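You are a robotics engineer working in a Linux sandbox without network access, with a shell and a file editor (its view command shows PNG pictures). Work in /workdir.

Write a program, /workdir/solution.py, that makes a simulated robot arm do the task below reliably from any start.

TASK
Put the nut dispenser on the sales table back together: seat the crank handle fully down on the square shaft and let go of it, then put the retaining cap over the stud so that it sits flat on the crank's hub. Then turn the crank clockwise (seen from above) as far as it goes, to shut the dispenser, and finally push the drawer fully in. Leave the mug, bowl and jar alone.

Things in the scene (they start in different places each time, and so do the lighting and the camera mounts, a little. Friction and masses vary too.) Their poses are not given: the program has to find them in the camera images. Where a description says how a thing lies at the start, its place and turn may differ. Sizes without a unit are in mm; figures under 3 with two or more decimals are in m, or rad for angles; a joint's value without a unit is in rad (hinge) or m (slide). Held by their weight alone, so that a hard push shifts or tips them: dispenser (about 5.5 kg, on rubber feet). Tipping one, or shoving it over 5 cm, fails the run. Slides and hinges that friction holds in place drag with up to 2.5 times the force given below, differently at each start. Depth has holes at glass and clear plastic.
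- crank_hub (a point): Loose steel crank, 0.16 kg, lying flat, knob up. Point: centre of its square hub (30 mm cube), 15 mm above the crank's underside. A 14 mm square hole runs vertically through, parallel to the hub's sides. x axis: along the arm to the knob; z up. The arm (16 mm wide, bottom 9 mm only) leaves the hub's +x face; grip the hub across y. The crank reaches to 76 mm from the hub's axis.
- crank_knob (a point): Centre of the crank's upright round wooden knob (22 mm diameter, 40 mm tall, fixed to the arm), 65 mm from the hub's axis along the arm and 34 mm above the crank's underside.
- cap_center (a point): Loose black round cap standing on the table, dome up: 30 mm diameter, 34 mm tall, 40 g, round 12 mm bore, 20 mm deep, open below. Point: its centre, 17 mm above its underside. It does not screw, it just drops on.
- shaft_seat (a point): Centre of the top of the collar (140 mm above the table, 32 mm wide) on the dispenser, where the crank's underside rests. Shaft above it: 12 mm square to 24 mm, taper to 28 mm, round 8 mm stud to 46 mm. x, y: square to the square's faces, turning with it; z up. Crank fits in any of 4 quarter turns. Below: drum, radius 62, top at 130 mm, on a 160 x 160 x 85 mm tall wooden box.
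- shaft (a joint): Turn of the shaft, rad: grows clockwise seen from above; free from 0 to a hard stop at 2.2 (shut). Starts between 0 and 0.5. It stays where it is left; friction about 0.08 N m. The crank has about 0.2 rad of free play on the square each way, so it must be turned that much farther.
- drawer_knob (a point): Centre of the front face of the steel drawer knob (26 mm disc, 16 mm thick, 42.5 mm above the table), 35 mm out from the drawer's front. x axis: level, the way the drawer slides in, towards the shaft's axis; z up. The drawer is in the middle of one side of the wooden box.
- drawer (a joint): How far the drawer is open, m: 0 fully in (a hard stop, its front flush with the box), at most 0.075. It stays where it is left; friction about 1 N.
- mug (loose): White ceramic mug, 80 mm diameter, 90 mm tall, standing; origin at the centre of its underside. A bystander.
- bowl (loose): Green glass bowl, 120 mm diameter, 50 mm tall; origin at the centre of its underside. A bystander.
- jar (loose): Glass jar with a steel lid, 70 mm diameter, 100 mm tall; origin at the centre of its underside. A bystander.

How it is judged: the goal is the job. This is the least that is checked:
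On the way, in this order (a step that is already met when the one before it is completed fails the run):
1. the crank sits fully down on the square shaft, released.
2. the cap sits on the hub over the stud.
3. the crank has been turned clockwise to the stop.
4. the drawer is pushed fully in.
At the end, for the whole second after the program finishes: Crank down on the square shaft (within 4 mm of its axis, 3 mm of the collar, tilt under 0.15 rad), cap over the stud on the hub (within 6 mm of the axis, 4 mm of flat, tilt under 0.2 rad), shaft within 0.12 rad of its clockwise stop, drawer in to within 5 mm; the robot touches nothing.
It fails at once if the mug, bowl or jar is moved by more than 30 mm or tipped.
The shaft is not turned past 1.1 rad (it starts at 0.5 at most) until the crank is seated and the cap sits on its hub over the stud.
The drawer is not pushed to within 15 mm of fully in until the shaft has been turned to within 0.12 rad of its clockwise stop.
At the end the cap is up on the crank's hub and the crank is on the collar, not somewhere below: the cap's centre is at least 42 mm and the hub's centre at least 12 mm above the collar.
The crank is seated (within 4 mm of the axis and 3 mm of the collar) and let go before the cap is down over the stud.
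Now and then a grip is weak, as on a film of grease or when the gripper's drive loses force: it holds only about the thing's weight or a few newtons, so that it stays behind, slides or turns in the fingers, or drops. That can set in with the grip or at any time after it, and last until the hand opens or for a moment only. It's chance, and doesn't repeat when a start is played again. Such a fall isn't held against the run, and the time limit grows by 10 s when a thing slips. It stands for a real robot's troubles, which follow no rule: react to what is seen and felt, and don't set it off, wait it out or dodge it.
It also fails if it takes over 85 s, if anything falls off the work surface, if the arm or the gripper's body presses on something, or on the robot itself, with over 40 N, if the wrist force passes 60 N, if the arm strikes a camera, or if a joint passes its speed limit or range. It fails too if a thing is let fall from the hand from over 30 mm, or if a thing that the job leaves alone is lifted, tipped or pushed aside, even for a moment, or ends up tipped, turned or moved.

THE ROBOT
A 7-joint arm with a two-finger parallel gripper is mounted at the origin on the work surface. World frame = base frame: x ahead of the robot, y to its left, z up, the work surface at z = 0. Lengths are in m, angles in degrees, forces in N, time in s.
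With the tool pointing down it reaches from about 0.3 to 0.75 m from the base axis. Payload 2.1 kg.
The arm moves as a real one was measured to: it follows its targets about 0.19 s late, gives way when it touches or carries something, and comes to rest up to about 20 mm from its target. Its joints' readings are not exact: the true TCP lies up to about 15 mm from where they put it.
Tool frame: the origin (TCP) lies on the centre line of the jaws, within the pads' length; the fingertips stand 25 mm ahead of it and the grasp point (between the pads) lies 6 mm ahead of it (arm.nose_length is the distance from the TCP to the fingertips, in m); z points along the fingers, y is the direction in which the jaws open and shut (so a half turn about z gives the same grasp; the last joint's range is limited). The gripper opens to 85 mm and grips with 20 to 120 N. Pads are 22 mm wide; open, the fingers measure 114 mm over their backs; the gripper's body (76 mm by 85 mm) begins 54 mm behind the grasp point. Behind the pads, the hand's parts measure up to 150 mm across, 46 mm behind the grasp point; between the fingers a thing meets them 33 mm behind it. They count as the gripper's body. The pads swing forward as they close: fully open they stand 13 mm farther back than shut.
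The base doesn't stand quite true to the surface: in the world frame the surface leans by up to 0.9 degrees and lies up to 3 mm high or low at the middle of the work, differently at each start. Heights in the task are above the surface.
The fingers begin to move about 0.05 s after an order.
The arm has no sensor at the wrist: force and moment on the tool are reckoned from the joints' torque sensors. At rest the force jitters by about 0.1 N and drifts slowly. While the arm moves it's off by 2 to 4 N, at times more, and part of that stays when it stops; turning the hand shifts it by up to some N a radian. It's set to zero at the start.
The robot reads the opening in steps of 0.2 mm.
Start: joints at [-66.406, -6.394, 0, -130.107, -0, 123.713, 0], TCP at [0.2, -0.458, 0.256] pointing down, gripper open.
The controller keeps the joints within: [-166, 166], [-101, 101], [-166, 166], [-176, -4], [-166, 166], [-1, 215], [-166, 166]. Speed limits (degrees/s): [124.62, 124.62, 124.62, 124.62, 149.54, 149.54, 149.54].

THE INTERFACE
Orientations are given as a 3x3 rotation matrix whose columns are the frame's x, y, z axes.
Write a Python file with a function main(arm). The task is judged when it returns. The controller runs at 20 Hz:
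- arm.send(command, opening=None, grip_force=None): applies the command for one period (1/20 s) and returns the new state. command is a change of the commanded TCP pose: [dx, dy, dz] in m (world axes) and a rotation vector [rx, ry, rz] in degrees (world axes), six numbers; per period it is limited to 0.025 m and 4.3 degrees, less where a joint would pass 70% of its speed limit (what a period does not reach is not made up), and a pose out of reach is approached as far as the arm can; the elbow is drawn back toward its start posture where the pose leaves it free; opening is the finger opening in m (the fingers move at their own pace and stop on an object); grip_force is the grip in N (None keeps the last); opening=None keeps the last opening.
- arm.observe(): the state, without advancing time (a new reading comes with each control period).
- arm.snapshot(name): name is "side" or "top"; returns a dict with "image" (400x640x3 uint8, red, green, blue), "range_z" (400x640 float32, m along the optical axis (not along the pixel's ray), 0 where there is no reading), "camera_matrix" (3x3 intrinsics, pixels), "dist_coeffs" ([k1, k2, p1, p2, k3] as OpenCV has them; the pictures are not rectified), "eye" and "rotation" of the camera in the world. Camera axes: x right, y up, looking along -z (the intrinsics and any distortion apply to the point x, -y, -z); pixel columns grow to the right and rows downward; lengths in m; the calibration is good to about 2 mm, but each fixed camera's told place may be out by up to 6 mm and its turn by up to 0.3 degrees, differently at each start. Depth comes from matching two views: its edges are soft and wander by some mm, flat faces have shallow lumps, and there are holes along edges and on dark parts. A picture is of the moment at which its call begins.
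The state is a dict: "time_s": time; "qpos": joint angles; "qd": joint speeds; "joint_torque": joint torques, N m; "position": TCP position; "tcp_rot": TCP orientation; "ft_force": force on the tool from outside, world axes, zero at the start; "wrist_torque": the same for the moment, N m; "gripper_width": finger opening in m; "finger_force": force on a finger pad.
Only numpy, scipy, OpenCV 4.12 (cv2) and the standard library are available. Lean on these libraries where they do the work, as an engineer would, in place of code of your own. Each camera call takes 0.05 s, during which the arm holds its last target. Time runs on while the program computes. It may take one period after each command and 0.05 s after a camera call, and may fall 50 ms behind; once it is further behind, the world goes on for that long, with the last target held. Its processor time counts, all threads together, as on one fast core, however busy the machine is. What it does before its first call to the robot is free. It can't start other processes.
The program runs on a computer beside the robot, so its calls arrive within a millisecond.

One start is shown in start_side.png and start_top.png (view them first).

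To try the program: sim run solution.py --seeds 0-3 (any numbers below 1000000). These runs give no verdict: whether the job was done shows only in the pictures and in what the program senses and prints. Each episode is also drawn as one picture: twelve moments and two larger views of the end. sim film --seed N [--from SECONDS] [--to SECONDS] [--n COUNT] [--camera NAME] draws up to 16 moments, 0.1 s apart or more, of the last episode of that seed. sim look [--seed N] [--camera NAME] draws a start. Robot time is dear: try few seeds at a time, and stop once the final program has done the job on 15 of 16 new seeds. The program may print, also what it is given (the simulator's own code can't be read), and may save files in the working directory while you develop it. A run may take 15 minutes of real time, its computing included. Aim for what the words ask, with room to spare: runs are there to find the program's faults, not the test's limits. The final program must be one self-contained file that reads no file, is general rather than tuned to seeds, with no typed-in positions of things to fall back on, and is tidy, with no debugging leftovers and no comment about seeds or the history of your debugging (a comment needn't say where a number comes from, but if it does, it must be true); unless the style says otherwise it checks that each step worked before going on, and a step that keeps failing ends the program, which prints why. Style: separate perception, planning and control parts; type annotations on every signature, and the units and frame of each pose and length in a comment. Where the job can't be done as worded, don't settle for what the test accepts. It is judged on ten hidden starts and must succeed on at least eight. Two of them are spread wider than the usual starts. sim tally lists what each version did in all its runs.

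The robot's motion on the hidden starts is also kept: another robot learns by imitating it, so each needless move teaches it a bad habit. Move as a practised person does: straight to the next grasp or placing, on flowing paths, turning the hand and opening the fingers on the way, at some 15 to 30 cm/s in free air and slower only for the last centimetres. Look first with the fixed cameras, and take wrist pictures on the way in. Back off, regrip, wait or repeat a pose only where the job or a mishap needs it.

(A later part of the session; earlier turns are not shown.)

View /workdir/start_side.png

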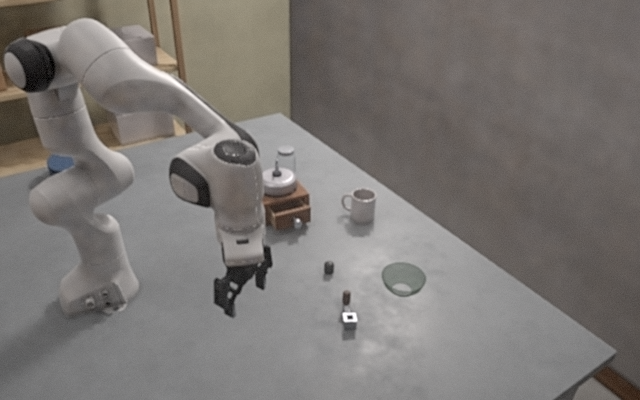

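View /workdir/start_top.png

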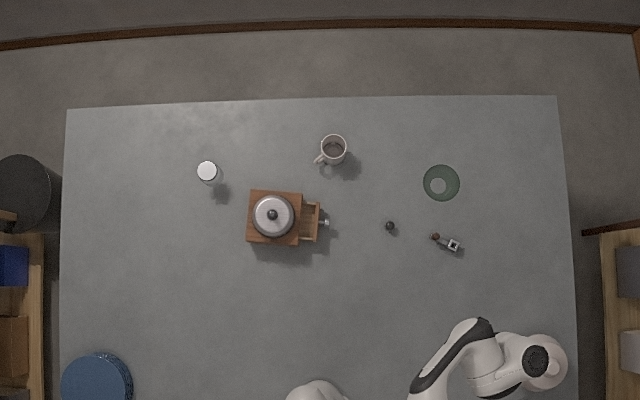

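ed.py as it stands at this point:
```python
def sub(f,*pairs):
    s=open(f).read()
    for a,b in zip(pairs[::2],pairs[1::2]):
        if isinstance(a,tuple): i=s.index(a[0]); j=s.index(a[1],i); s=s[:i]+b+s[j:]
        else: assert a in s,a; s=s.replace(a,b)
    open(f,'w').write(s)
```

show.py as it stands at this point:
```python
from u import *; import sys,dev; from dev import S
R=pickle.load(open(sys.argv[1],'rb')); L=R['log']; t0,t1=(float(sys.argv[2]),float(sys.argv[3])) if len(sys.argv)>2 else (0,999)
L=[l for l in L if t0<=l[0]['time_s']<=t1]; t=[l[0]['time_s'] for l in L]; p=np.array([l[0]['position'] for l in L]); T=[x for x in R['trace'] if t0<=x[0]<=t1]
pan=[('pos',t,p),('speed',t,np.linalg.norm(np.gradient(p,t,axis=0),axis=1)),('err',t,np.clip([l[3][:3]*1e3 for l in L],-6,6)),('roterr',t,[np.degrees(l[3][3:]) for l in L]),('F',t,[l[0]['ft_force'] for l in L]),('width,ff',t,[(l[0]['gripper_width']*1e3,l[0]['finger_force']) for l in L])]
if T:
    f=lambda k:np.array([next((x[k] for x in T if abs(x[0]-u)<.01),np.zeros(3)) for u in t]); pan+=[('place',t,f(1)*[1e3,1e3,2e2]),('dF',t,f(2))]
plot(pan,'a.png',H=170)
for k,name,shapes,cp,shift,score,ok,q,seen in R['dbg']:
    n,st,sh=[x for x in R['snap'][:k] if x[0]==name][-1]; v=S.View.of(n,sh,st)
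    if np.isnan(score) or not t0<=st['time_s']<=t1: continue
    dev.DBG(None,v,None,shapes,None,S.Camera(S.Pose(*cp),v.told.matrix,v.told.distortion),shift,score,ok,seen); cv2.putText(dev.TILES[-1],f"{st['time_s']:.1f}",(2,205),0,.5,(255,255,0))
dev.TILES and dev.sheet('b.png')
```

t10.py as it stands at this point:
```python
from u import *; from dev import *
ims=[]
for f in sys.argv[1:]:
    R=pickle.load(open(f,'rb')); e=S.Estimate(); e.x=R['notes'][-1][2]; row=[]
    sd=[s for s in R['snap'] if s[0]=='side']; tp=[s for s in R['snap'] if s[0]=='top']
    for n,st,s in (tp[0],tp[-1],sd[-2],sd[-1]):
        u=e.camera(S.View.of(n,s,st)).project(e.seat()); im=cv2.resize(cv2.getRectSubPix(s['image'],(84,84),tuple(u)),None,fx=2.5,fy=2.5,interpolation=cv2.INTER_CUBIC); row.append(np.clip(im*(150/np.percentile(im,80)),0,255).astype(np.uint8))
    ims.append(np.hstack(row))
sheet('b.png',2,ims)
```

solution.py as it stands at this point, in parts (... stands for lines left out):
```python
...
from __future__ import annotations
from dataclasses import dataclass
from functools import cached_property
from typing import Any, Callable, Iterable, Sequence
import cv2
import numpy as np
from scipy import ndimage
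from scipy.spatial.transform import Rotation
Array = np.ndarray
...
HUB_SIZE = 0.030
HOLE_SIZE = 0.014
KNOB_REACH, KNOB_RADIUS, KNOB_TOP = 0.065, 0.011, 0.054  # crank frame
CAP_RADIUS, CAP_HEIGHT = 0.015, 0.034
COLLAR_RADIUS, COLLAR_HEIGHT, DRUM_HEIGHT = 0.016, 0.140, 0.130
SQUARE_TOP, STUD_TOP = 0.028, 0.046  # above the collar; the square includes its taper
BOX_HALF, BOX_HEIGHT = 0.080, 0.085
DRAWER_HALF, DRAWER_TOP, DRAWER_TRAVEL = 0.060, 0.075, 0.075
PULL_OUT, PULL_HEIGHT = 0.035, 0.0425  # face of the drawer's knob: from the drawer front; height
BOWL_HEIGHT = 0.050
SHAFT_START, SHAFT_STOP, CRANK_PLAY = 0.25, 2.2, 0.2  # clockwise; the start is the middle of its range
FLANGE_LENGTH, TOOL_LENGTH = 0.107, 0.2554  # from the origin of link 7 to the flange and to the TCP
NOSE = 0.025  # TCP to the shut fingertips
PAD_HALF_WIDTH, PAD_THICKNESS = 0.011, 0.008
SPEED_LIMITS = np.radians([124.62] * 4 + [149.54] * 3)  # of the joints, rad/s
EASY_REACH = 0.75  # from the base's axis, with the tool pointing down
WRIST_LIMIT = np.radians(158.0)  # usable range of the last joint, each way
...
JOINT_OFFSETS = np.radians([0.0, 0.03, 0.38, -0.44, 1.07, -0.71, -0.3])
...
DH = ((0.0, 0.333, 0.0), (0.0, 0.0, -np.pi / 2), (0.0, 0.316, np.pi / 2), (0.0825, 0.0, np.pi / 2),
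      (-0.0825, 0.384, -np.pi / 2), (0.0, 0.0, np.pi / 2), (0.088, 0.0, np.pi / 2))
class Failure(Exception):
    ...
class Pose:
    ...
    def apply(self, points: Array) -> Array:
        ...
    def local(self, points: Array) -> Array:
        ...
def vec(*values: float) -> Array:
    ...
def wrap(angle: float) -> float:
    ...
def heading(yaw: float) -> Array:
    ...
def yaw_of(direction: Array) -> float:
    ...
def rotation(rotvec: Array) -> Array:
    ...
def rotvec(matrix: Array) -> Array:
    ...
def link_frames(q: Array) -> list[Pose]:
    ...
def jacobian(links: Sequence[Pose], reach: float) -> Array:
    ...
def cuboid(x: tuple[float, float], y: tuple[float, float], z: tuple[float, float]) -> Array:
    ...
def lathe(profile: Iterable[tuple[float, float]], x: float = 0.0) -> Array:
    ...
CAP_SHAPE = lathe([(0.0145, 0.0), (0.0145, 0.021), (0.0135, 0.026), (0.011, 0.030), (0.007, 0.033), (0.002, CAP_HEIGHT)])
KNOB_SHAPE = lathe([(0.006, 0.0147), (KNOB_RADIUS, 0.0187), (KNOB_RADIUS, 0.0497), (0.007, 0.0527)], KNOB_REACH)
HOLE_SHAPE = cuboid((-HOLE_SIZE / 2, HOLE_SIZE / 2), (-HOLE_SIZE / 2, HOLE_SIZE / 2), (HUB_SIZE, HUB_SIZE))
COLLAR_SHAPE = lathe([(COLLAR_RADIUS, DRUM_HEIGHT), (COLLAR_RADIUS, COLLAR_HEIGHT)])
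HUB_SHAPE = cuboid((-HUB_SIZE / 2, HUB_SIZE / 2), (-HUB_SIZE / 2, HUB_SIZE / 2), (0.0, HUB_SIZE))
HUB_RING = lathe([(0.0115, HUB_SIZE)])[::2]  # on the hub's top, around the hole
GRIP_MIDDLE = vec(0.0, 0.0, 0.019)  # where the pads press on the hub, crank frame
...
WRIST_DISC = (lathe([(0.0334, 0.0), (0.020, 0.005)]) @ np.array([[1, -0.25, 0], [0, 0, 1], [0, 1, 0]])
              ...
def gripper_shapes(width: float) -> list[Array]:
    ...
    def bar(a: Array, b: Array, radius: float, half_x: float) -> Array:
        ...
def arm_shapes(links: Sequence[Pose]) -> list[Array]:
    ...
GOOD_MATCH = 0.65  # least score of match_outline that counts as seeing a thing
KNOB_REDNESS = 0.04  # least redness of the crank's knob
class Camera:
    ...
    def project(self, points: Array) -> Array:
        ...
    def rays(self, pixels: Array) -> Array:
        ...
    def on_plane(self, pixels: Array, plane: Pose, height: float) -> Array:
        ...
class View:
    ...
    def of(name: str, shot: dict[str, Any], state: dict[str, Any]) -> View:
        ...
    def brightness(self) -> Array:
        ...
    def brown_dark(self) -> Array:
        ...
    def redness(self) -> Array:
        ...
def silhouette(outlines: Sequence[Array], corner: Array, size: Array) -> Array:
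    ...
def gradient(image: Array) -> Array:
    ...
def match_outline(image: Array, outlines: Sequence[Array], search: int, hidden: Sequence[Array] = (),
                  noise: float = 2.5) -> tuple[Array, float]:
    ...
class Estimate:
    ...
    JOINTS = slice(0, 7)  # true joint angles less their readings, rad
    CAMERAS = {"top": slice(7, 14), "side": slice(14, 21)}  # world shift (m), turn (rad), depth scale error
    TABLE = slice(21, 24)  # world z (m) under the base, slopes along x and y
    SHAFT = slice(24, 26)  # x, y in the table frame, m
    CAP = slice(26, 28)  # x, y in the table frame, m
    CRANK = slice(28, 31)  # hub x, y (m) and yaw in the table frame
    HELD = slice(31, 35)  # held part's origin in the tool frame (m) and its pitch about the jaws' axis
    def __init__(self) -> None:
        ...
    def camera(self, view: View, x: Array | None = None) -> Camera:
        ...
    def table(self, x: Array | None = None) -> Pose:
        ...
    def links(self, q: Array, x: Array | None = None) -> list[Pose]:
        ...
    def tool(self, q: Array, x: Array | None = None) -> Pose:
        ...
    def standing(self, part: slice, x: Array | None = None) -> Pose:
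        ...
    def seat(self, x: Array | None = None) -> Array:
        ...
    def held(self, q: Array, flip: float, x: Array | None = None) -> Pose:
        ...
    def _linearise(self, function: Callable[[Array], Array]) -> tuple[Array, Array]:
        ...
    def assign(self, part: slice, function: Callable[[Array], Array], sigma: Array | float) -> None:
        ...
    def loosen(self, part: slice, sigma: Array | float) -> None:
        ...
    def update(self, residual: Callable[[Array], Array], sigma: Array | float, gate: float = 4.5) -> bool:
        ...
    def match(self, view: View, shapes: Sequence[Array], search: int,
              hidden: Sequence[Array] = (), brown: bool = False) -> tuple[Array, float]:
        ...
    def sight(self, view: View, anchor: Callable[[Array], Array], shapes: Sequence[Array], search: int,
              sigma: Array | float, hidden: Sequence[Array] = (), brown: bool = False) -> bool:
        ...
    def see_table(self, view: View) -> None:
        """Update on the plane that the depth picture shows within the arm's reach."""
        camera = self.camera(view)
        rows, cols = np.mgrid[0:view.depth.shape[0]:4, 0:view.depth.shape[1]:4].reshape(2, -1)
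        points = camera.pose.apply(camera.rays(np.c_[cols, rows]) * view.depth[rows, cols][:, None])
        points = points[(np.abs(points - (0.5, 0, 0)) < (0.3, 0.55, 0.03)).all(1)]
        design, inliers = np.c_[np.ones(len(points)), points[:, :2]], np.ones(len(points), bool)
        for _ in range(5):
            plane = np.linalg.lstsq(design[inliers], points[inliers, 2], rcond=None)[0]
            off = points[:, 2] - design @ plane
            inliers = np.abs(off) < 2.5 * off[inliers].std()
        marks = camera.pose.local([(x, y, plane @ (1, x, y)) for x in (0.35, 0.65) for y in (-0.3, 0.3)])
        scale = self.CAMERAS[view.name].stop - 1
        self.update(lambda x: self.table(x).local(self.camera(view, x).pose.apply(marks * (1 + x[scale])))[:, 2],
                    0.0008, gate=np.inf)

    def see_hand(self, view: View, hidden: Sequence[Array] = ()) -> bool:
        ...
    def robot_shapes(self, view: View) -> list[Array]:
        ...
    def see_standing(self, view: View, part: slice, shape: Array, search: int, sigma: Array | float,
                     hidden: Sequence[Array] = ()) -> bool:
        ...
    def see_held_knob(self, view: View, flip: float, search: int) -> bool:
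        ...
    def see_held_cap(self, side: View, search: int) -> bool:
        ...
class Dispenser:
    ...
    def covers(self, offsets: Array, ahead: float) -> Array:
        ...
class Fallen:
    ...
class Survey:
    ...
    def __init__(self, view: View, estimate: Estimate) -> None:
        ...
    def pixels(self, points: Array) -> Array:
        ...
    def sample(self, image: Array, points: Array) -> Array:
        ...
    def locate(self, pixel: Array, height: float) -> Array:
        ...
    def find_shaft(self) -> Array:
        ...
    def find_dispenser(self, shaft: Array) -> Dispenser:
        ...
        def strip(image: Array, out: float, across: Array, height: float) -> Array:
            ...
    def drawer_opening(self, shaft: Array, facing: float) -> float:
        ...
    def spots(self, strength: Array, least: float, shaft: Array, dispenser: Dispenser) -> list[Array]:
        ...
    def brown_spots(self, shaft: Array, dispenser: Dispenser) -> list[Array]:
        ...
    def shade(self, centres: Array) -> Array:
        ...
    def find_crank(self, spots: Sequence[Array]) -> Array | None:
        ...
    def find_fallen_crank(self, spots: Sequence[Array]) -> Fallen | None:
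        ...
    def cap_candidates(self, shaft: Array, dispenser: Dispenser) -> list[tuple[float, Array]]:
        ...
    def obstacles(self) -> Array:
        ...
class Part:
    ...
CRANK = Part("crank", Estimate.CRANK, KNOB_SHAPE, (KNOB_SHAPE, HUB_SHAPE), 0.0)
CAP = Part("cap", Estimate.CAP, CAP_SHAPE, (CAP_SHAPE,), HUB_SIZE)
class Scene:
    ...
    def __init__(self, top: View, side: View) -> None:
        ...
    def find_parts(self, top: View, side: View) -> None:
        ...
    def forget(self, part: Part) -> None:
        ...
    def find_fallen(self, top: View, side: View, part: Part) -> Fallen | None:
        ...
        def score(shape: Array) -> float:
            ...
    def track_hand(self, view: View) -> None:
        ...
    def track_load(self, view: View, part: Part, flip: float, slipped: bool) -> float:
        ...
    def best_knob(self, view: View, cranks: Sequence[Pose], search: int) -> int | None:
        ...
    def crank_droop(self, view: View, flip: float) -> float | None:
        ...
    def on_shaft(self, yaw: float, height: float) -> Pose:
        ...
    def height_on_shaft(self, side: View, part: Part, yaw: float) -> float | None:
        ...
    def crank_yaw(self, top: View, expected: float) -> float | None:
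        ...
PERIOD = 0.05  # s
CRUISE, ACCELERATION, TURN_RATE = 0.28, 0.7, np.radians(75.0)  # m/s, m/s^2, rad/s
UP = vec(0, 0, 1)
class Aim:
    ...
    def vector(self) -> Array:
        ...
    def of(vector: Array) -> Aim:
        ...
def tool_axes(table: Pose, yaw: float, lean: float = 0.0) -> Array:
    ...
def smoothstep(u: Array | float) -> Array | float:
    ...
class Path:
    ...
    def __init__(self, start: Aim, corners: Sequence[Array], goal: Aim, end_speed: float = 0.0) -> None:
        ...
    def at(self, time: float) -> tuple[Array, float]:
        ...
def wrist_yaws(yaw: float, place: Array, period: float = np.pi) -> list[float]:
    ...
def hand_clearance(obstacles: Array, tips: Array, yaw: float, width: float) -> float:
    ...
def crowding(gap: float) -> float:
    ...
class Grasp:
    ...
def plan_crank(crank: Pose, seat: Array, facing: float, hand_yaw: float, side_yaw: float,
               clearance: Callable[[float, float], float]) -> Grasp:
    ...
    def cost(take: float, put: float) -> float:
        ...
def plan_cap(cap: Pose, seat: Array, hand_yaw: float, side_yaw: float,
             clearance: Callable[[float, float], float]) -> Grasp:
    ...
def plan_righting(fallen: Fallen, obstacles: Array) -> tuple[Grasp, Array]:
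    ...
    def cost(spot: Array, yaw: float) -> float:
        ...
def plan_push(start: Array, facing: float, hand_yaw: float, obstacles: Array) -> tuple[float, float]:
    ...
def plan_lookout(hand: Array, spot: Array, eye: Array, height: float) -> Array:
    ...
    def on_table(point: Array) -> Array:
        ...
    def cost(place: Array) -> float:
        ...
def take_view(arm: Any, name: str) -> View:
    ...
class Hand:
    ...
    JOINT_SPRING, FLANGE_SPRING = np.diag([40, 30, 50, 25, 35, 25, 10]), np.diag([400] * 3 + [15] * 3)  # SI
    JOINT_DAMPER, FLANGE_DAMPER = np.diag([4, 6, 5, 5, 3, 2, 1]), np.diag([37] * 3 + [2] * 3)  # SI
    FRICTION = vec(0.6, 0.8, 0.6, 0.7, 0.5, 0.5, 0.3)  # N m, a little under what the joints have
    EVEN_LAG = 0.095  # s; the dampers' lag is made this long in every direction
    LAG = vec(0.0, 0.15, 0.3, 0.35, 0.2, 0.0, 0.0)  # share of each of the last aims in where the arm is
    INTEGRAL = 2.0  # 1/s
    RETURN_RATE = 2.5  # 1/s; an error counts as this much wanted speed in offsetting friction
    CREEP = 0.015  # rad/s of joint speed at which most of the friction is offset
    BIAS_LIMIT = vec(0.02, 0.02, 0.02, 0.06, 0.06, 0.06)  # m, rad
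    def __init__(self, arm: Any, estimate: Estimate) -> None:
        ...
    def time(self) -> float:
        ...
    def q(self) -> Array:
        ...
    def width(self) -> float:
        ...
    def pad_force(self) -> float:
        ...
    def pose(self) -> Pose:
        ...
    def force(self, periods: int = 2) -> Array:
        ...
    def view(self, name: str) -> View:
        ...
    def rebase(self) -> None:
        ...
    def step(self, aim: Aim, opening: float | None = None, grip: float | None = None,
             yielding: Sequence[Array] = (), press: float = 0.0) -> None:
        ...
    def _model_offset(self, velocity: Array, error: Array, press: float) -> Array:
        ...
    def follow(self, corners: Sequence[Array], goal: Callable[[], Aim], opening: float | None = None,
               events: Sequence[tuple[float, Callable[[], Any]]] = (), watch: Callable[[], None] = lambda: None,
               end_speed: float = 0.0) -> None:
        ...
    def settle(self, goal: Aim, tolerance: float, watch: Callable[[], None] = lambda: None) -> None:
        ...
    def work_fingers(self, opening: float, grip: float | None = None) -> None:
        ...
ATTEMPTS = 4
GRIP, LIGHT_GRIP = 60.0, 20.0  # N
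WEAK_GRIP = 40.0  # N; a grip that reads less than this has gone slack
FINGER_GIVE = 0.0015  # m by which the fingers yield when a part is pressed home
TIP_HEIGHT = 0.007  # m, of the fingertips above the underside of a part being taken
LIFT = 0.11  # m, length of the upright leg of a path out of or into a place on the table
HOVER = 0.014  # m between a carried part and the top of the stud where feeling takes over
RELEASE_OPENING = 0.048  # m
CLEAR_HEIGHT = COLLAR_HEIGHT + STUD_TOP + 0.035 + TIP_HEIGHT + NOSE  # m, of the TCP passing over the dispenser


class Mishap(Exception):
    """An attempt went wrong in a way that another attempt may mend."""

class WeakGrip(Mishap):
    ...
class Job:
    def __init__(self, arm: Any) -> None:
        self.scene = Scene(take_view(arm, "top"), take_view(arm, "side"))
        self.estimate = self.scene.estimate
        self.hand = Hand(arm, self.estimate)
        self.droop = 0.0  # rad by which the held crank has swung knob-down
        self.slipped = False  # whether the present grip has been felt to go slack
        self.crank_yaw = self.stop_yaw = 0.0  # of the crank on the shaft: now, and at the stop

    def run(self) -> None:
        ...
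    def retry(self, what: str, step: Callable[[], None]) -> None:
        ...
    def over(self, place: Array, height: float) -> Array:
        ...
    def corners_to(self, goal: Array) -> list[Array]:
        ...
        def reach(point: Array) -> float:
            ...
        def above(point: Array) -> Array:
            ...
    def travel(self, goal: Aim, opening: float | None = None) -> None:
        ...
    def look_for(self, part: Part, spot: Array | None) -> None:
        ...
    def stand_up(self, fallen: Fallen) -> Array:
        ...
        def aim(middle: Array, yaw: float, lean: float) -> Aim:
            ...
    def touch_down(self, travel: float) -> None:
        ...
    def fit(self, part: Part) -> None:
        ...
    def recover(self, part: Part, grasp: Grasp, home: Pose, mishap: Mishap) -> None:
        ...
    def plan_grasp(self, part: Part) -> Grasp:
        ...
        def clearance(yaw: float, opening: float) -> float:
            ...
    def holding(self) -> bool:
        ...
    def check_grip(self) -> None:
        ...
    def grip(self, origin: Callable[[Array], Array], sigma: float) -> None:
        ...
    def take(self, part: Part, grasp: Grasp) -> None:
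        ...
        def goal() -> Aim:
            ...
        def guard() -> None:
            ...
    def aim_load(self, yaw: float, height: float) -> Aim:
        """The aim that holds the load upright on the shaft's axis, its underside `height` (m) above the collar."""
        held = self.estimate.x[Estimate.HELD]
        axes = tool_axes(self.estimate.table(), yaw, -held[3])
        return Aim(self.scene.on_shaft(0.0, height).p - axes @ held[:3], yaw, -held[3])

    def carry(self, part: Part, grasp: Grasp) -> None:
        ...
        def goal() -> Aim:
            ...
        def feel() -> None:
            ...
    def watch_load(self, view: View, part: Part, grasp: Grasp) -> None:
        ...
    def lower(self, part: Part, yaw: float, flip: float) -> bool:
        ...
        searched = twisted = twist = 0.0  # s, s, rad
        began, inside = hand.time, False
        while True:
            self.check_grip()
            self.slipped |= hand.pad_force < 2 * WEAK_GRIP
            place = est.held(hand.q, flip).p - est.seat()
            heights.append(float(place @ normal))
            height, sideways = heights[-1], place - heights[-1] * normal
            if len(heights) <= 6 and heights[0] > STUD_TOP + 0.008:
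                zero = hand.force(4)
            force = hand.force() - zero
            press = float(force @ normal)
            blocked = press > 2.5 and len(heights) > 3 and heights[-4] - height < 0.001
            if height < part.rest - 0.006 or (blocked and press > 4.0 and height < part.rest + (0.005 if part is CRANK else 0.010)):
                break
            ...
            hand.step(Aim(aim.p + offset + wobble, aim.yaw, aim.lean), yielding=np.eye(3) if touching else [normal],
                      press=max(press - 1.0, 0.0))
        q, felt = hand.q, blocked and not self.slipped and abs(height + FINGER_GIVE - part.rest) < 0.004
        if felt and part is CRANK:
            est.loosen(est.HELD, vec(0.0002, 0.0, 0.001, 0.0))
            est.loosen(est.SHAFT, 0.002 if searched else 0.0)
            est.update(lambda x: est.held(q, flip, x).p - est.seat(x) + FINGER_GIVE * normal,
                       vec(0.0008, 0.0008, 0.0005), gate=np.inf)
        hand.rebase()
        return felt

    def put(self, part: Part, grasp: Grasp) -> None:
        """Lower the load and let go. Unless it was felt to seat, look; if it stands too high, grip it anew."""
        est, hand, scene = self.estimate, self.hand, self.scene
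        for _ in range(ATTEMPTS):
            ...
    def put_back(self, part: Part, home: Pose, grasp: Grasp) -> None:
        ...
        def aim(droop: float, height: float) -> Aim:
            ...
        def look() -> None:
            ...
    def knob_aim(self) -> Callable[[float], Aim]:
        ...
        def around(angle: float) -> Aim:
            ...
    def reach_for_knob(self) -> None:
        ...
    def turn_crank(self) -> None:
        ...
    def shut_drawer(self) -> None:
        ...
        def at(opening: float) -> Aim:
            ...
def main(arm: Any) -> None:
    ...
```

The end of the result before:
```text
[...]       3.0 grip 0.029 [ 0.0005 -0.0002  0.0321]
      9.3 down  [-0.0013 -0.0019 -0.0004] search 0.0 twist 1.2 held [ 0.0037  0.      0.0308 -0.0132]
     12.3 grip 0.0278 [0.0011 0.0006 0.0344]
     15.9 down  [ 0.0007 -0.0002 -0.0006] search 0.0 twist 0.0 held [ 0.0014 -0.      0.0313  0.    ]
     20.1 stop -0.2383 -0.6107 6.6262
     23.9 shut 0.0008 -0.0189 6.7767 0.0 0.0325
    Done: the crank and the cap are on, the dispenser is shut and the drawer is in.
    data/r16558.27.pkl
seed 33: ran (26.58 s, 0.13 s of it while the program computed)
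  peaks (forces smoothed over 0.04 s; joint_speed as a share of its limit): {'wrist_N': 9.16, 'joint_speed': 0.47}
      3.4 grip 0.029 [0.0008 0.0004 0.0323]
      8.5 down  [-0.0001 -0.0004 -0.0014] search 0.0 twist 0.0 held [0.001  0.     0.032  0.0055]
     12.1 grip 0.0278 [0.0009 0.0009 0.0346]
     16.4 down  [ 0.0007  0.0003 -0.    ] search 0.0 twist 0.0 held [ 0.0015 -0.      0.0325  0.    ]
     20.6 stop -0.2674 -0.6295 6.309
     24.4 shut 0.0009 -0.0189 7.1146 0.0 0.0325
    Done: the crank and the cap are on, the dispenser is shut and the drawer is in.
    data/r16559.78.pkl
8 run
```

```bash
cd /workdir; python3 - <<'E'
from ed import sub
sub('src/e_task.py',"RELEASE_OPENING = 0.048  # m","DEPTH_TRIM = 0.0013  # m; by touch the shaft is on average this much nearer the side camera than by sight\nRELEASE_OPENING = 0.048  # m",
"        self.droop = 0.0  # rad by","        self.trim = -DEPTH_TRIM * heading(self.scene.side_yaw)  # world, m; until the shaft has been felt\n        self.droop = 0.0  # rad by",
"height).p - axes @ held[:3]","height).p + self.trim - axes @ held[:3]",
"place - heights[-1] * normal\n","place - heights[-1] * normal - self.trim\n",
"gate=np.inf)\n","gate=np.inf)\n            self.trim = np.zeros(3)\n")
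E
python3 build.py; python3 show.py data/r16521.56.pkl;  python3 t10.py data/r165*.pkl; sed -n '/^# Control: the steps/,$p' solution.py
```

View /workdir/a.png

View /workdir/b.png

```text
# Control: the steps of the job
# ==================================================================================================

ATTEMPTS = 4
GRIP, LIGHT_GRIP = 60.0, 20.0  # N
WEAK_GRIP = 40.0  # N; a grip that reads less than this has gone slack
FINGER_GIVE = 0.0015  # m by which the fingers yield when a part is pressed home
TIP_HEIGHT = 0.007  # m, of the fingertips above the underside of a part being taken
LIFT = 0.11  # m, length of the upright leg of a path out of or into a place on the table
HOVER = 0.014  # m between a carried part and the top of the stud where feeling takes over
DEPTH_TRIM = 0.0013  # m; by touch the shaft is on average this much nearer the side camera than by sight
RELEASE_OPENING = 0.048  # m
CLEAR_HEIGHT = COLLAR_HEIGHT + STUD_TOP + 0.035 + TIP_HEIGHT + NOSE  # m, of the TCP passing over the dispenser


class Mishap(Exception):
    """An attempt went wrong in a way that another attempt may mend."""


class WeakGrip(Mishap):
    """The grip went slack as the part was leaving the table."""


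class Job:
    def __init__(self, arm: Any) -> None:
        self.scene = Scene(take_view(arm, "top"), take_view(arm, "side"))
        self.estimate = self.scene.estimate
        self.hand = Hand(arm, self.estimate)
        self.trim = -DEPTH_TRIM * heading(self.scene.side_yaw)  # world, m; until the shaft has been felt
        self.droop = 0.0  # rad by which the held crank has swung knob-down
        self.slipped = False  # whether the present grip has been felt to go slack
        self.crank_yaw = self.stop_yaw = 0.0  # of the crank on the shaft: now, and at the stop

    def run(self) -> None:
        self.retry("seat the crank", lambda: self.fit(CRANK))
        self.retry("put the cap on", lambda: self.fit(CAP))
        self.retry("turn the crank", self.turn_crank)
        self.retry("shut the drawer", self.shut_drawer)

    def retry(self, what: str, step: Callable[[], None]) -> None:
        for attempt in range(1, ATTEMPTS + 1):
            try:
                return step()
            except Mishap as mishap:
                print(f"At {self.hand.time:.1f} s, attempt {attempt} to {what}: {mishap}.")
        raise Failure(f"could not {what} in {ATTEMPTS} attempts")

    # ---- getting about ----

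    def over(self, place: Array, height: float) -> Array:
        """The world point at a height (m) above the table, over a world point."""
        table = self.estimate.table()
        return table.apply(vec(*table.local(place)[:2], height))

    def corners_to(self, goal: Array) -> list[Array]:
        """Corners (world, m) of a way to a TCP position: straight up out of any tight place, above the
        dispenser where it is near, and straight down at the end."""
        start, seat = self.hand.aim.p, self.estimate.seat()
        if np.linalg.norm((goal - start)[:2]) < 0.01:
            return []

        def reach(point: Array) -> float:
            return float(np.linalg.norm((point - seat)[:2]))

        def above(point: Array) -> Array:
            return self.over(point, CLEAR_HEIGHT + 0.008 if reach(point) < 0.16 else LIFT + TIP_HEIGHT + NOSE)

        corners = [above(start)] if start[2] < above(start)[2] - 0.01 else []
        nearest = min(np.linspace(start, goal, 30), key=reach)
        if (reach(start) < 0.08) != (reach(goal) < 0.08) and max(reach(start), reach(goal)) > 0.22:
            corners.append(self.over(seat + 0.11 * heading(yaw_of(max(start, goal, key=reach) - seat)), CLEAR_HEIGHT))
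        elif reach(nearest) < 0.16 < min(reach(start), reach(goal)):
            corners.append(self.over(nearest, CLEAR_HEIGHT + 0.02))
        return corners + ([above(goal)] if goal[2] < above(goal)[2] - 0.01 else [])

    def travel(self, goal: Aim, opening: float | None = None) -> None:
        self.hand.follow(self.corners_to(goal.p), lambda: goal, opening)

    def look_for(self, part: Part, spot: Array | None) -> None:
        """Move the arm out of the top camera's view of a spot (world, m), or else of the whole table, and
        locate a part on the table. A part found on its side is stood up."""
        hand, scene = self.hand, self.scene
        for _ in range(ATTEMPTS + 1):
            if spot is None:
                place = self.over(0.42 * heading(np.radians(-85.0)), CLEAR_HEIGHT)
            else:
                place = plan_lookout(hand.aim.p, spot, scene.top_eye, float(np.clip(hand.aim.p[2], 0.16, CLEAR_HEIGHT)))
            if np.linalg.norm((place - self.estimate.seat())[:2]) < 0.2:
                place = self.over(place, CLEAR_HEIGHT + 0.008)
            goal = Aim(place, yaw_of(place) + float(np.clip(hand.aim.yaw - yaw_of(place), -2.0, 2.0)))
            self.travel(goal, 0.060)
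            hand.settle(goal, 0.01)
            top, side = hand.view("top"), hand.view("side")
            scene.find_parts(top, side)
            fallen = scene.find_fallen(top, side, part)
            if fallen is not None:
                print(f"At {hand.time:.1f} s the {part.name} lies on its side; standing it up.")
                scene.located.discard(part.name)
                spot = self.stand_up(fallen)
            elif part.name in scene.located:
                return
            elif spot is None:
                break
            else:
                spot = None
        raise Failure(f"the {part.name} is not to be found upright on the table")

    def stand_up(self, fallen: Fallen) -> Array:
        """Take a fallen part across its round piece, lean the hand until the part is nearly upright, and let it
        settle on the table. Returns where (world, m) to look for it."""
        hand, table = self.hand, self.estimate.table()
        grasp, spot = plan_righting(fallen, self.scene.obstacles)

        def aim(middle: Array, yaw: float, lean: float) -> Aim:
            """Puts the point 10 mm behind the fingertips at `middle` (table frame, m)."""
            return Aim(table.apply(middle) - (NOSE - 0.010) * tool_axes(table, yaw, lean)[:, 2], yaw, lean)

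        down = aim(fallen.grip + 0.001 * UP, grasp.take_yaw, 0.0)
        self.travel(down, grasp.opening)
        hand.settle(down, 0.002)
        hand.work_fingers(0.0, GRIP)
        if hand.width < 0.015:
            hand.work_fingers(grasp.opening)
            return table.apply(fallen.grip)
        upright, lean = aim(spot + LIFT * UP, grasp.put_yaw, 0.0), np.radians(64.0)
        self.travel(upright)
        hand.follow([], lambda: aim(spot + 0.056 * UP, grasp.put_yaw, lean))
        self.touch_down(0.044)
        hand.work_fingers(grasp.opening)
        hand.follow([], lambda: aim(spot + 0.08 * UP, grasp.put_yaw, lean), end_speed=0.05)
        hand.follow([], lambda: aim(spot + 0.14 * UP, grasp.put_yaw, 0.0))
        return table.apply(spot)

    def touch_down(self, travel: float) -> None:
        """Sink until the table is felt, by `travel` (m) at most."""
        hand, start = self.hand, self.hand.aim
        for step, depth in enumerate(np.arange(0.0, travel, 0.03 * PERIOD)):
            if step <= 5:
                zero = hand.force(3)
            elif (hand.force() - zero)[2] > 3.5:
                break
            hand.step(Aim(start.p - depth * UP, start.yaw, start.lean), yielding=[UP])
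        hand.rebase()

    # ---- fitting a part over the stud ----

    def fit(self, part: Part) -> None:
        """Take a part from the table, put it over the stud, let go and see that it is down."""
        hand, scene = self.hand, self.scene
        if part.name not in scene.located:
            self.look_for(part, None)
        home, grasp = self.estimate.standing(part.state), self.plan_grasp(part)
        try:
            self.take(part, grasp)
            self.carry(part, grasp)
            self.put(part, grasp)
        except Mishap as mishap:
            self.recover(part, grasp, home, mishap)
            raise

    def recover(self, part: Part, grasp: Grasp, home: Pose, mishap: Mishap) -> None:
        """End with open fingers and the part's place on the table known. `home` is where it was taken from."""
        hand, scene = self.hand, self.scene
        spot = self.over(hand.pose().p, 0.0)
        if isinstance(mishap, WeakGrip):
            down = Aim(home.apply((TIP_HEIGHT + NOSE) * UP), grasp.take_yaw)
            hand.follow([], lambda: down)
            hand.settle(down, 0.003)
            hand.work_fingers(RELEASE_OPENING)
            self.estimate.loosen(part.state, 0.0015)
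            scene.located.add(part.name)
            return
        if self.holding():
            self.put_back(part, home, grasp)
            spot = home.p
            hand.rebase()
        hand.work_fingers(grasp.opening)
        scene.forget(part)
        self.look_for(part, spot)

    def plan_grasp(self, part: Part) -> Grasp:
        est, scene = self.estimate, self.scene
        pose = est.standing(part.state)
        place = est.table().local(pose.p)
        distance = np.linalg.norm(scene.obstacles[:, :2] - place[:2], axis=1)
        others = scene.obstacles[(distance > 0.035) & (distance < 0.12)]

        def clearance(yaw: float, opening: float) -> float:
            return hand_clearance(others, place + TIP_HEIGHT * UP, yaw, opening)

        if part is CRANK:
            return plan_crank(pose, est.seat(), scene.dispenser.facing, self.hand.aim.yaw, scene.side_yaw, clearance)
        return plan_cap(pose, est.seat(), self.hand.aim.yaw, scene.side_yaw, clearance)

    def holding(self) -> bool:
        return 0.025 < self.hand.width < 0.034

    def check_grip(self) -> None:
        if not self.holding():
            raise Mishap(f"the fingers are {self.hand.width * 1000:.0f} mm apart, so they don't hold the part")

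    def grip(self, origin: Callable[[Array], Array], sigma: float) -> None:
        """Shut the fingers on a part whose origin is at the world point origin(x), to within sigma (m)."""
        est, hand = self.estimate, self.hand
        hand.work_fingers(0.0, GRIP)
        self.droop, self.slipped, q = 0.0, False, hand.q
        self.check_grip()
        est.assign(est.HELD, lambda x: vec(*est.tool(q, x).local(origin(x)) * (1, 0, 1), 0),
                   vec(sigma, 0.0002, sigma, 0.012))

    def take(self, part: Part, grasp: Grasp) -> None:
        est, hand = self.estimate, self.hand

        def goal() -> Aim:
            return Aim(est.standing(part.state).apply((TIP_HEIGHT + NOSE) * UP), grasp.take_yaw)

        def guard() -> None:
            if hand.pose().p[2] < goal().p[2] + 0.06 and (hand.force() - zero)[2] > 10.0:
                hand.rebase()
                raise Mishap(f"the fingers came down on something beside the {part.name}")

        zero = hand.force()
        if np.linalg.norm(hand.aim.p - goal().p) > 0.005:
            looks = [(to_go, lambda name=name: self.scene.track_hand(hand.view(name)))
                     for to_go, name in ((0.13, "top"), (0.085, "side"), (0.055, "side"))]
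            hand.follow(self.corners_to(goal().p), goal, grasp.opening, looks, guard)
            hand.settle(goal(), 0.0025, guard)
        self.grip(lambda x: est.standing(part.state, x).p, 0.0006)
        self.scene.forget(part)

    def aim_load(self, yaw: float, height: float) -> Aim:
        """The aim that holds the load upright on the shaft's axis, its underside `height` (m) above the collar."""
        held = self.estimate.x[Estimate.HELD]
        axes = tool_axes(self.estimate.table(), yaw, -held[3])
        return Aim(self.scene.on_shaft(0.0, height).p + self.trim - axes @ held[:3], yaw, -held[3])

    def carry(self, part: Part, grasp: Grasp) -> None:
        """Bring the load over the stud, looking on the way at the hand and at how the load sits in it."""
        hand = self.hand

        def goal() -> Aim:
            return self.aim_load(grasp.put_yaw, STUD_TOP + HOVER)

        def feel() -> None:
            self.check_grip()
            self.slipped |= hand.pad_force < 2 * WEAK_GRIP
            if self.slipped and np.linalg.norm(hand.aim.p - start) < 0.03:
                raise WeakGrip(f"the grip on the {part.name} fell to {hand.pad_force / 2:.0f} N")

        start, corners = hand.aim.p, self.corners_to(goal().p)
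        length = Path(hand.aim, corners, goal()).at(0.0)[1]
        looks = [(to_go, lambda name=name: self.watch_load(hand.view(name), part, grasp))
                 for to_go, name in ((length - 0.09, "side"), (length - 0.15, "top"), (0.17, "top"), (0.06, "side"),
                                     (0.035, "top"), (0.015, "side"))]
        hand.follow(corners, goal, None, looks, feel, end_speed=0.03)

    def watch_load(self, view: View, part: Part, grasp: Grasp) -> None:
        self.droop = self.scene.track_load(view, part, grasp.flip, self.slipped)
        if self.droop:
            raise Mishap(f"the crank has swung {np.degrees(self.droop):.0f} degrees in the fingers")

    def lower(self, part: Part, yaw: float, flip: float) -> bool:
        """Lower the load over the stud, feeling for the way. Returns whether it was felt, in a sound grip,
        to come to rest at the right height.

        Stopped by the stud's top, it slides outward in a spiral until it drops. The crank, stopped by
        the square's shoulders, gives way sideways and is twisted to and fro until it drops.
        """
        est, hand = self.estimate, self.hand
        normal = est.table().R[:, 2]
        level = float((hand.aim.p - self.aim_load(yaw, 0.0).p) @ normal)
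        zero, offset, heights = hand.force(3), np.zeros(3), []
        searched = twisted = twist = 0.0  # s, s, rad
        began, inside = hand.time, False
        while True:
            self.check_grip()
            self.slipped |= hand.pad_force < 2 * WEAK_GRIP
            place = est.held(hand.q, flip).p - est.seat()
            heights.append(float(place @ normal))
            height, sideways = heights[-1], place - heights[-1] * normal - self.trim
            if len(heights) <= 6 and heights[0] > STUD_TOP + 0.008:
                zero = hand.force(4)
            force = hand.force() - zero
            press = float(force @ normal)
            blocked = press > 2.5 and len(heights) > 3 and heights[-4] - height < 0.001
            if height < part.rest - 0.006 or (blocked and press > 4.0 and height < part.rest + (0.005 if part is CRANK else 0.010)):
                break
            if searched > 5.0 or twisted > 6.0 or hand.time > began + 12.0:
                raise Mishap(f"the {part.name} does not go down over the stud")
            if not inside and height < STUD_TOP - 0.006:
                inside, offset = True, sideways if searched else offset
            touching = inside and np.linalg.norm(force) > 2.0
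            if touching:
                shove = force - press * normal
                offset = offset + 0.005 * PERIOD * shove * max(0.0, 1 - 0.7 / (np.linalg.norm(shove) + 1e-9))
            wobble = np.zeros(3)
            if (inside and part is CRANK and height > 0.005
                    and (blocked or twisted and height > SQUARE_TOP - 0.008 and press > 1.0)):
                twisted += PERIOD
                wobble = min(0.004 * twisted, 0.002) * heading(8.0 * twisted)
                twist = min(0.14 + 0.06 * twisted, 0.3) * np.sin(3.5 * twisted)
            elif not inside and (blocked or searched and press > 1.0):
                searched += PERIOD
                angle = np.sqrt(2 * 0.014 * searched / 0.00045)
                offset = 0.00045 * angle * heading(angle)
            if height > STUD_TOP + 0.002 and hand.time < began + 1.2:
                fastest = np.interp(np.linalg.norm(sideways), (0.001, 0.003), (0.03, 0.008))
            else:
                fastest = np.interp(level - part.rest, (0.004, 0.012), (0.025, 0.04))
            level -= PERIOD * np.clip(0.008 * ((5.5 if inside else 4.0) - press), -0.03, fastest)
            level = max(level, height - 0.03)
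            aim = self.aim_load(yaw + twist, level)
            hand.step(Aim(aim.p + offset + wobble, aim.yaw, aim.lean), yielding=np.eye(3) if touching else [normal],
                      press=max(press - 1.0, 0.0))
        q, felt = hand.q, blocked and not self.slipped and abs(height + FINGER_GIVE - part.rest) < 0.004
        if felt and part is CRANK:
            est.loosen(est.HELD, vec(0.0002, 0.0, 0.001, 0.0))
            est.loosen(est.SHAFT, 0.002 if searched else 0.0)
            est.update(lambda x: est.held(q, flip, x).p - est.seat(x) + FINGER_GIVE * normal,
                       vec(0.0008, 0.0008, 0.0005), gate=np.inf)
            self.trim = np.zeros(3)
        hand.rebase()
        return felt

    def put(self, part: Part, grasp: Grasp) -> None:
        """Lower the load and let go. Unless it was felt to seat, look; if it stands too high, grip it anew."""
        est, hand, scene = self.estimate, self.hand, self.scene
        for _ in range(ATTEMPTS):
            felt = self.lower(part, grasp.put_yaw, grasp.flip)
            if part is CRANK:
                self.crank_yaw = yaw_of(est.held(hand.q, grasp.flip).R[:, 0])
                square = self.crank_yaw + wrap(4 * (scene.dispenser.facing - SHAFT_START - self.crank_yaw)) / 4
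                self.stop_yaw = square + SHAFT_START - SHAFT_STOP - CRANK_PLAY
            hand.work_fingers(RELEASE_OPENING)
            if part is CAP:
                self.reach_for_knob()
            extra = 0.0 if felt else scene.height_on_shaft(hand.view("side"), part, self.crank_yaw)
            if extra is None:
                raise Mishap(f"the {part.name} is not to be seen on the shaft")
            if extra < 0.008:
                return
            print(f"At {hand.time:.1f} s the {part.name} stands {extra * 1000:.0f} mm too high; gripping it anew.")
            height = part.rest + extra
            goal = Aim(scene.on_shaft(0.0, height + TIP_HEIGHT + NOSE).p, hand.aim.yaw if part is CRANK else grasp.put_yaw)
            hand.follow([] if part is CRANK else self.corners_to(goal.p), lambda: goal)
            hand.settle(goal, 0.002)
            self.grip(lambda x: est.seat(x) + height * UP, 0.002)
        raise Failure(f"the {part.name} does not stay down on the shaft")

    def put_back(self, part: Part, home: Pose, grasp: Grasp) -> None:
        """Lay the load where it was taken from. A drooping crank is rolled down about the end of its arm."""
        hand = self.hand
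        end = vec(KNOB_REACH + KNOB_RADIUS, 0, 0)

        def aim(droop: float, height: float) -> Aim:
            middle = end + rotation(vec(0, droop, 0)) @ (GRIP_MIDDLE - end)
            return Aim(home.apply(middle - GRIP_MIDDLE + (height + TIP_HEIGHT + NOSE) * UP), grasp.take_yaw)

        def look() -> None:
            droop = self.scene.crank_droop(hand.view("side"), grasp.flip) if part is CRANK else None
            self.droop = self.droop if droop is None else droop

        hand.follow(self.corners_to(aim(0.0, 0.0).p), lambda: aim(max(self.droop, 0.0), 0.03), events=[(0.15, look)])
        droop, height, zero = max(self.droop, 0.0), 0.03, hand.force(4)
        while self.holding() and (droop > 0 or height > -0.004) and (hand.force() - zero)[2] < (15.0 if droop else 4.0):
            if height > -0.004:
                height -= 0.04 * PERIOD
            else:
                droop = max(droop - 0.8 * PERIOD, 0.0)
            hand.step(aim(droop, height), grip=LIGHT_GRIP, yielding=[UP])

    # ---- turning the crank ----

    def knob_aim(self) -> Callable[[float], Aim]:
        """The aim that holds the crank's knob between the pads, as a function of the crank's yaw."""
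        start, stop, seat = self.crank_yaw, self.stop_yaw, self.estimate.seat()
        skew, run_in = np.radians(25.0), 0.45  # the round knob lets the hand turn less than the crank does
        span = max(start - stop - run_in, 0.01)
        sweep = max(span - skew, 0.0)
        yaw = min((y for y in wrist_yaws(start - skew, seat) if y - sweep > yaw_of(seat) - WRIST_LIMIT),
                  key=lambda y: abs(y - self.hand.aim.yaw))

        def around(angle: float) -> Aim:
            return Aim(self.scene.on_shaft(angle, 0.024 + NOSE).apply(vec(KNOB_REACH, 0, 0)),
                       yaw - sweep * float(np.clip((start - angle) / span, 0, 1)))

        return around

    def reach_for_knob(self) -> None:
        goal = self.knob_aim()(self.crank_yaw)
        self.travel(goal, RELEASE_OPENING)
        self.hand.settle(goal, 0.008)

    def turn_crank(self) -> None:
        """With the knob loosely between the pads, lead it clockwise until the pads feel the stop."""
        hand, seat = self.hand, self.estimate.seat()
        stop, around = self.stop_yaw, self.knob_aim()
        angle, rate = self.crank_yaw, 0.0
        while True:
            actual = angle + wrap(yaw_of(hand.pose().p - seat) - angle)
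            forward, near = heading(actual - np.pi / 2), actual < stop + 0.15
            stopped = hand.pad_force > (6.2 if actual < stop - 0.05 else 14.0)
            if stopped or angle < stop - 1.0 or actual < stop - 0.6:
                break
            rate = min(rate + 4.0 * PERIOD, 1.5, 0.65 + 2.5 * max(angle - stop, 0))
            angle -= rate * PERIOD
            on_circle = max(angle, actual - (0.15 if near else 0.5))
            aim = around(on_circle)
            hand.step(Aim(aim.p + KNOB_REACH * (on_circle - angle) * forward, aim.yaw), 0.026, yielding=[forward])
        hand.rebase()
        hand.aim = around(actual + 0.12)
        hand.work_fingers(RELEASE_OPENING)
        if stopped and actual < stop:
            return
        place = plan_lookout(hand.aim.p, seat, self.scene.top_eye, CLEAR_HEIGHT + 0.008)
        self.travel(Aim(place, hand.aim.yaw))
        yaw = self.scene.crank_yaw(hand.view("top"), stop + 1.0)
        if yaw is None:
            raise Failure("the crank did not reach its stop, and its knob is not to be seen")
        self.crank_yaw = yaw
        self.reach_for_knob()
        raise Mishap("the crank stuck short of its stop" if stopped else "the fingers lost the knob")

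    # ---- shutting the drawer ----

    def shut_drawer(self) -> None:
        """Push the drawer's knob with the side of the shut fingers until the drawer stops flush with the box."""
        est, hand, scene = self.estimate, self.hand, self.scene
        dispenser, foot = scene.dispenser, est.standing(est.SHAFT)
        out = foot.R @ heading(dispenser.facing)
        flush = foot.p + (BOX_HALF + PULL_OUT + PAD_HALF_WIDTH) * out
        level = dispenser.opening + 0.014
        others = scene.obstacles[~dispenser.covers(scene.obstacles[:, :2] - est.x[est.SHAFT], PULL_OUT + 0.014)]
        yaw, height = plan_push(est.table().local(flush + level * out), dispenser.facing, hand.aim.yaw, others)

        def at(opening: float) -> Aim:
            return Aim(self.over(flush + opening * out, height + NOSE), yaw)

        start = at(level)
        high = hand.aim.p[2] > start.p[2] + 0.07
        corners = [self.over(hand.aim.p, CLEAR_HEIGHT + 0.008), self.over(start.p, CLEAR_HEIGHT - 0.02)] if high else []
        hand.follow(corners, lambda: start, events=[(0.18, lambda: hand.step(hand.aim, 0.0))])
        speed, zero, openings = 0.0, hand.force(3), []
        while True:
            actual = float((hand.pose().p - at(0.0).p) @ out)
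            openings.append(actual)
            resistance = float((hand.force() - zero) @ out)
            halted = len(openings) > 3 and openings[-4] - actual < 0.001
            shut = halted and resistance > 6.5 and actual < 0.005
            if shut or resistance > 16.0 or level < actual - 0.06 or actual < -0.012:
                break
            speed = min(speed + ACCELERATION * PERIOD, 0.12, 0.045 + 3.0 * max(level, 0))
            level -= speed * PERIOD
            hand.step(at(level), yielding=[out])
        hand.rebase()
        away = Aim(at(actual + 0.025).p + 0.04 * UP, yaw)
        hand.follow([at(actual + 0.02).p], lambda: away)
        if not shut:
            scene.dispenser = Dispenser(dispenser.facing, actual if actual > 0 else dispenser.opening)
            raise Mishap(f"the drawer was not felt to stop flush with the box, but {actual * 1000:.0f} mm from there")


def main(arm: Any) -> None:
    try:
        Job(arm).run()
        print("Done: the crank and the cap are on, the dispenser is shut and the drawer is in.")
    except Failure as reason:
        print(f"Stopped: {reason}.")
```

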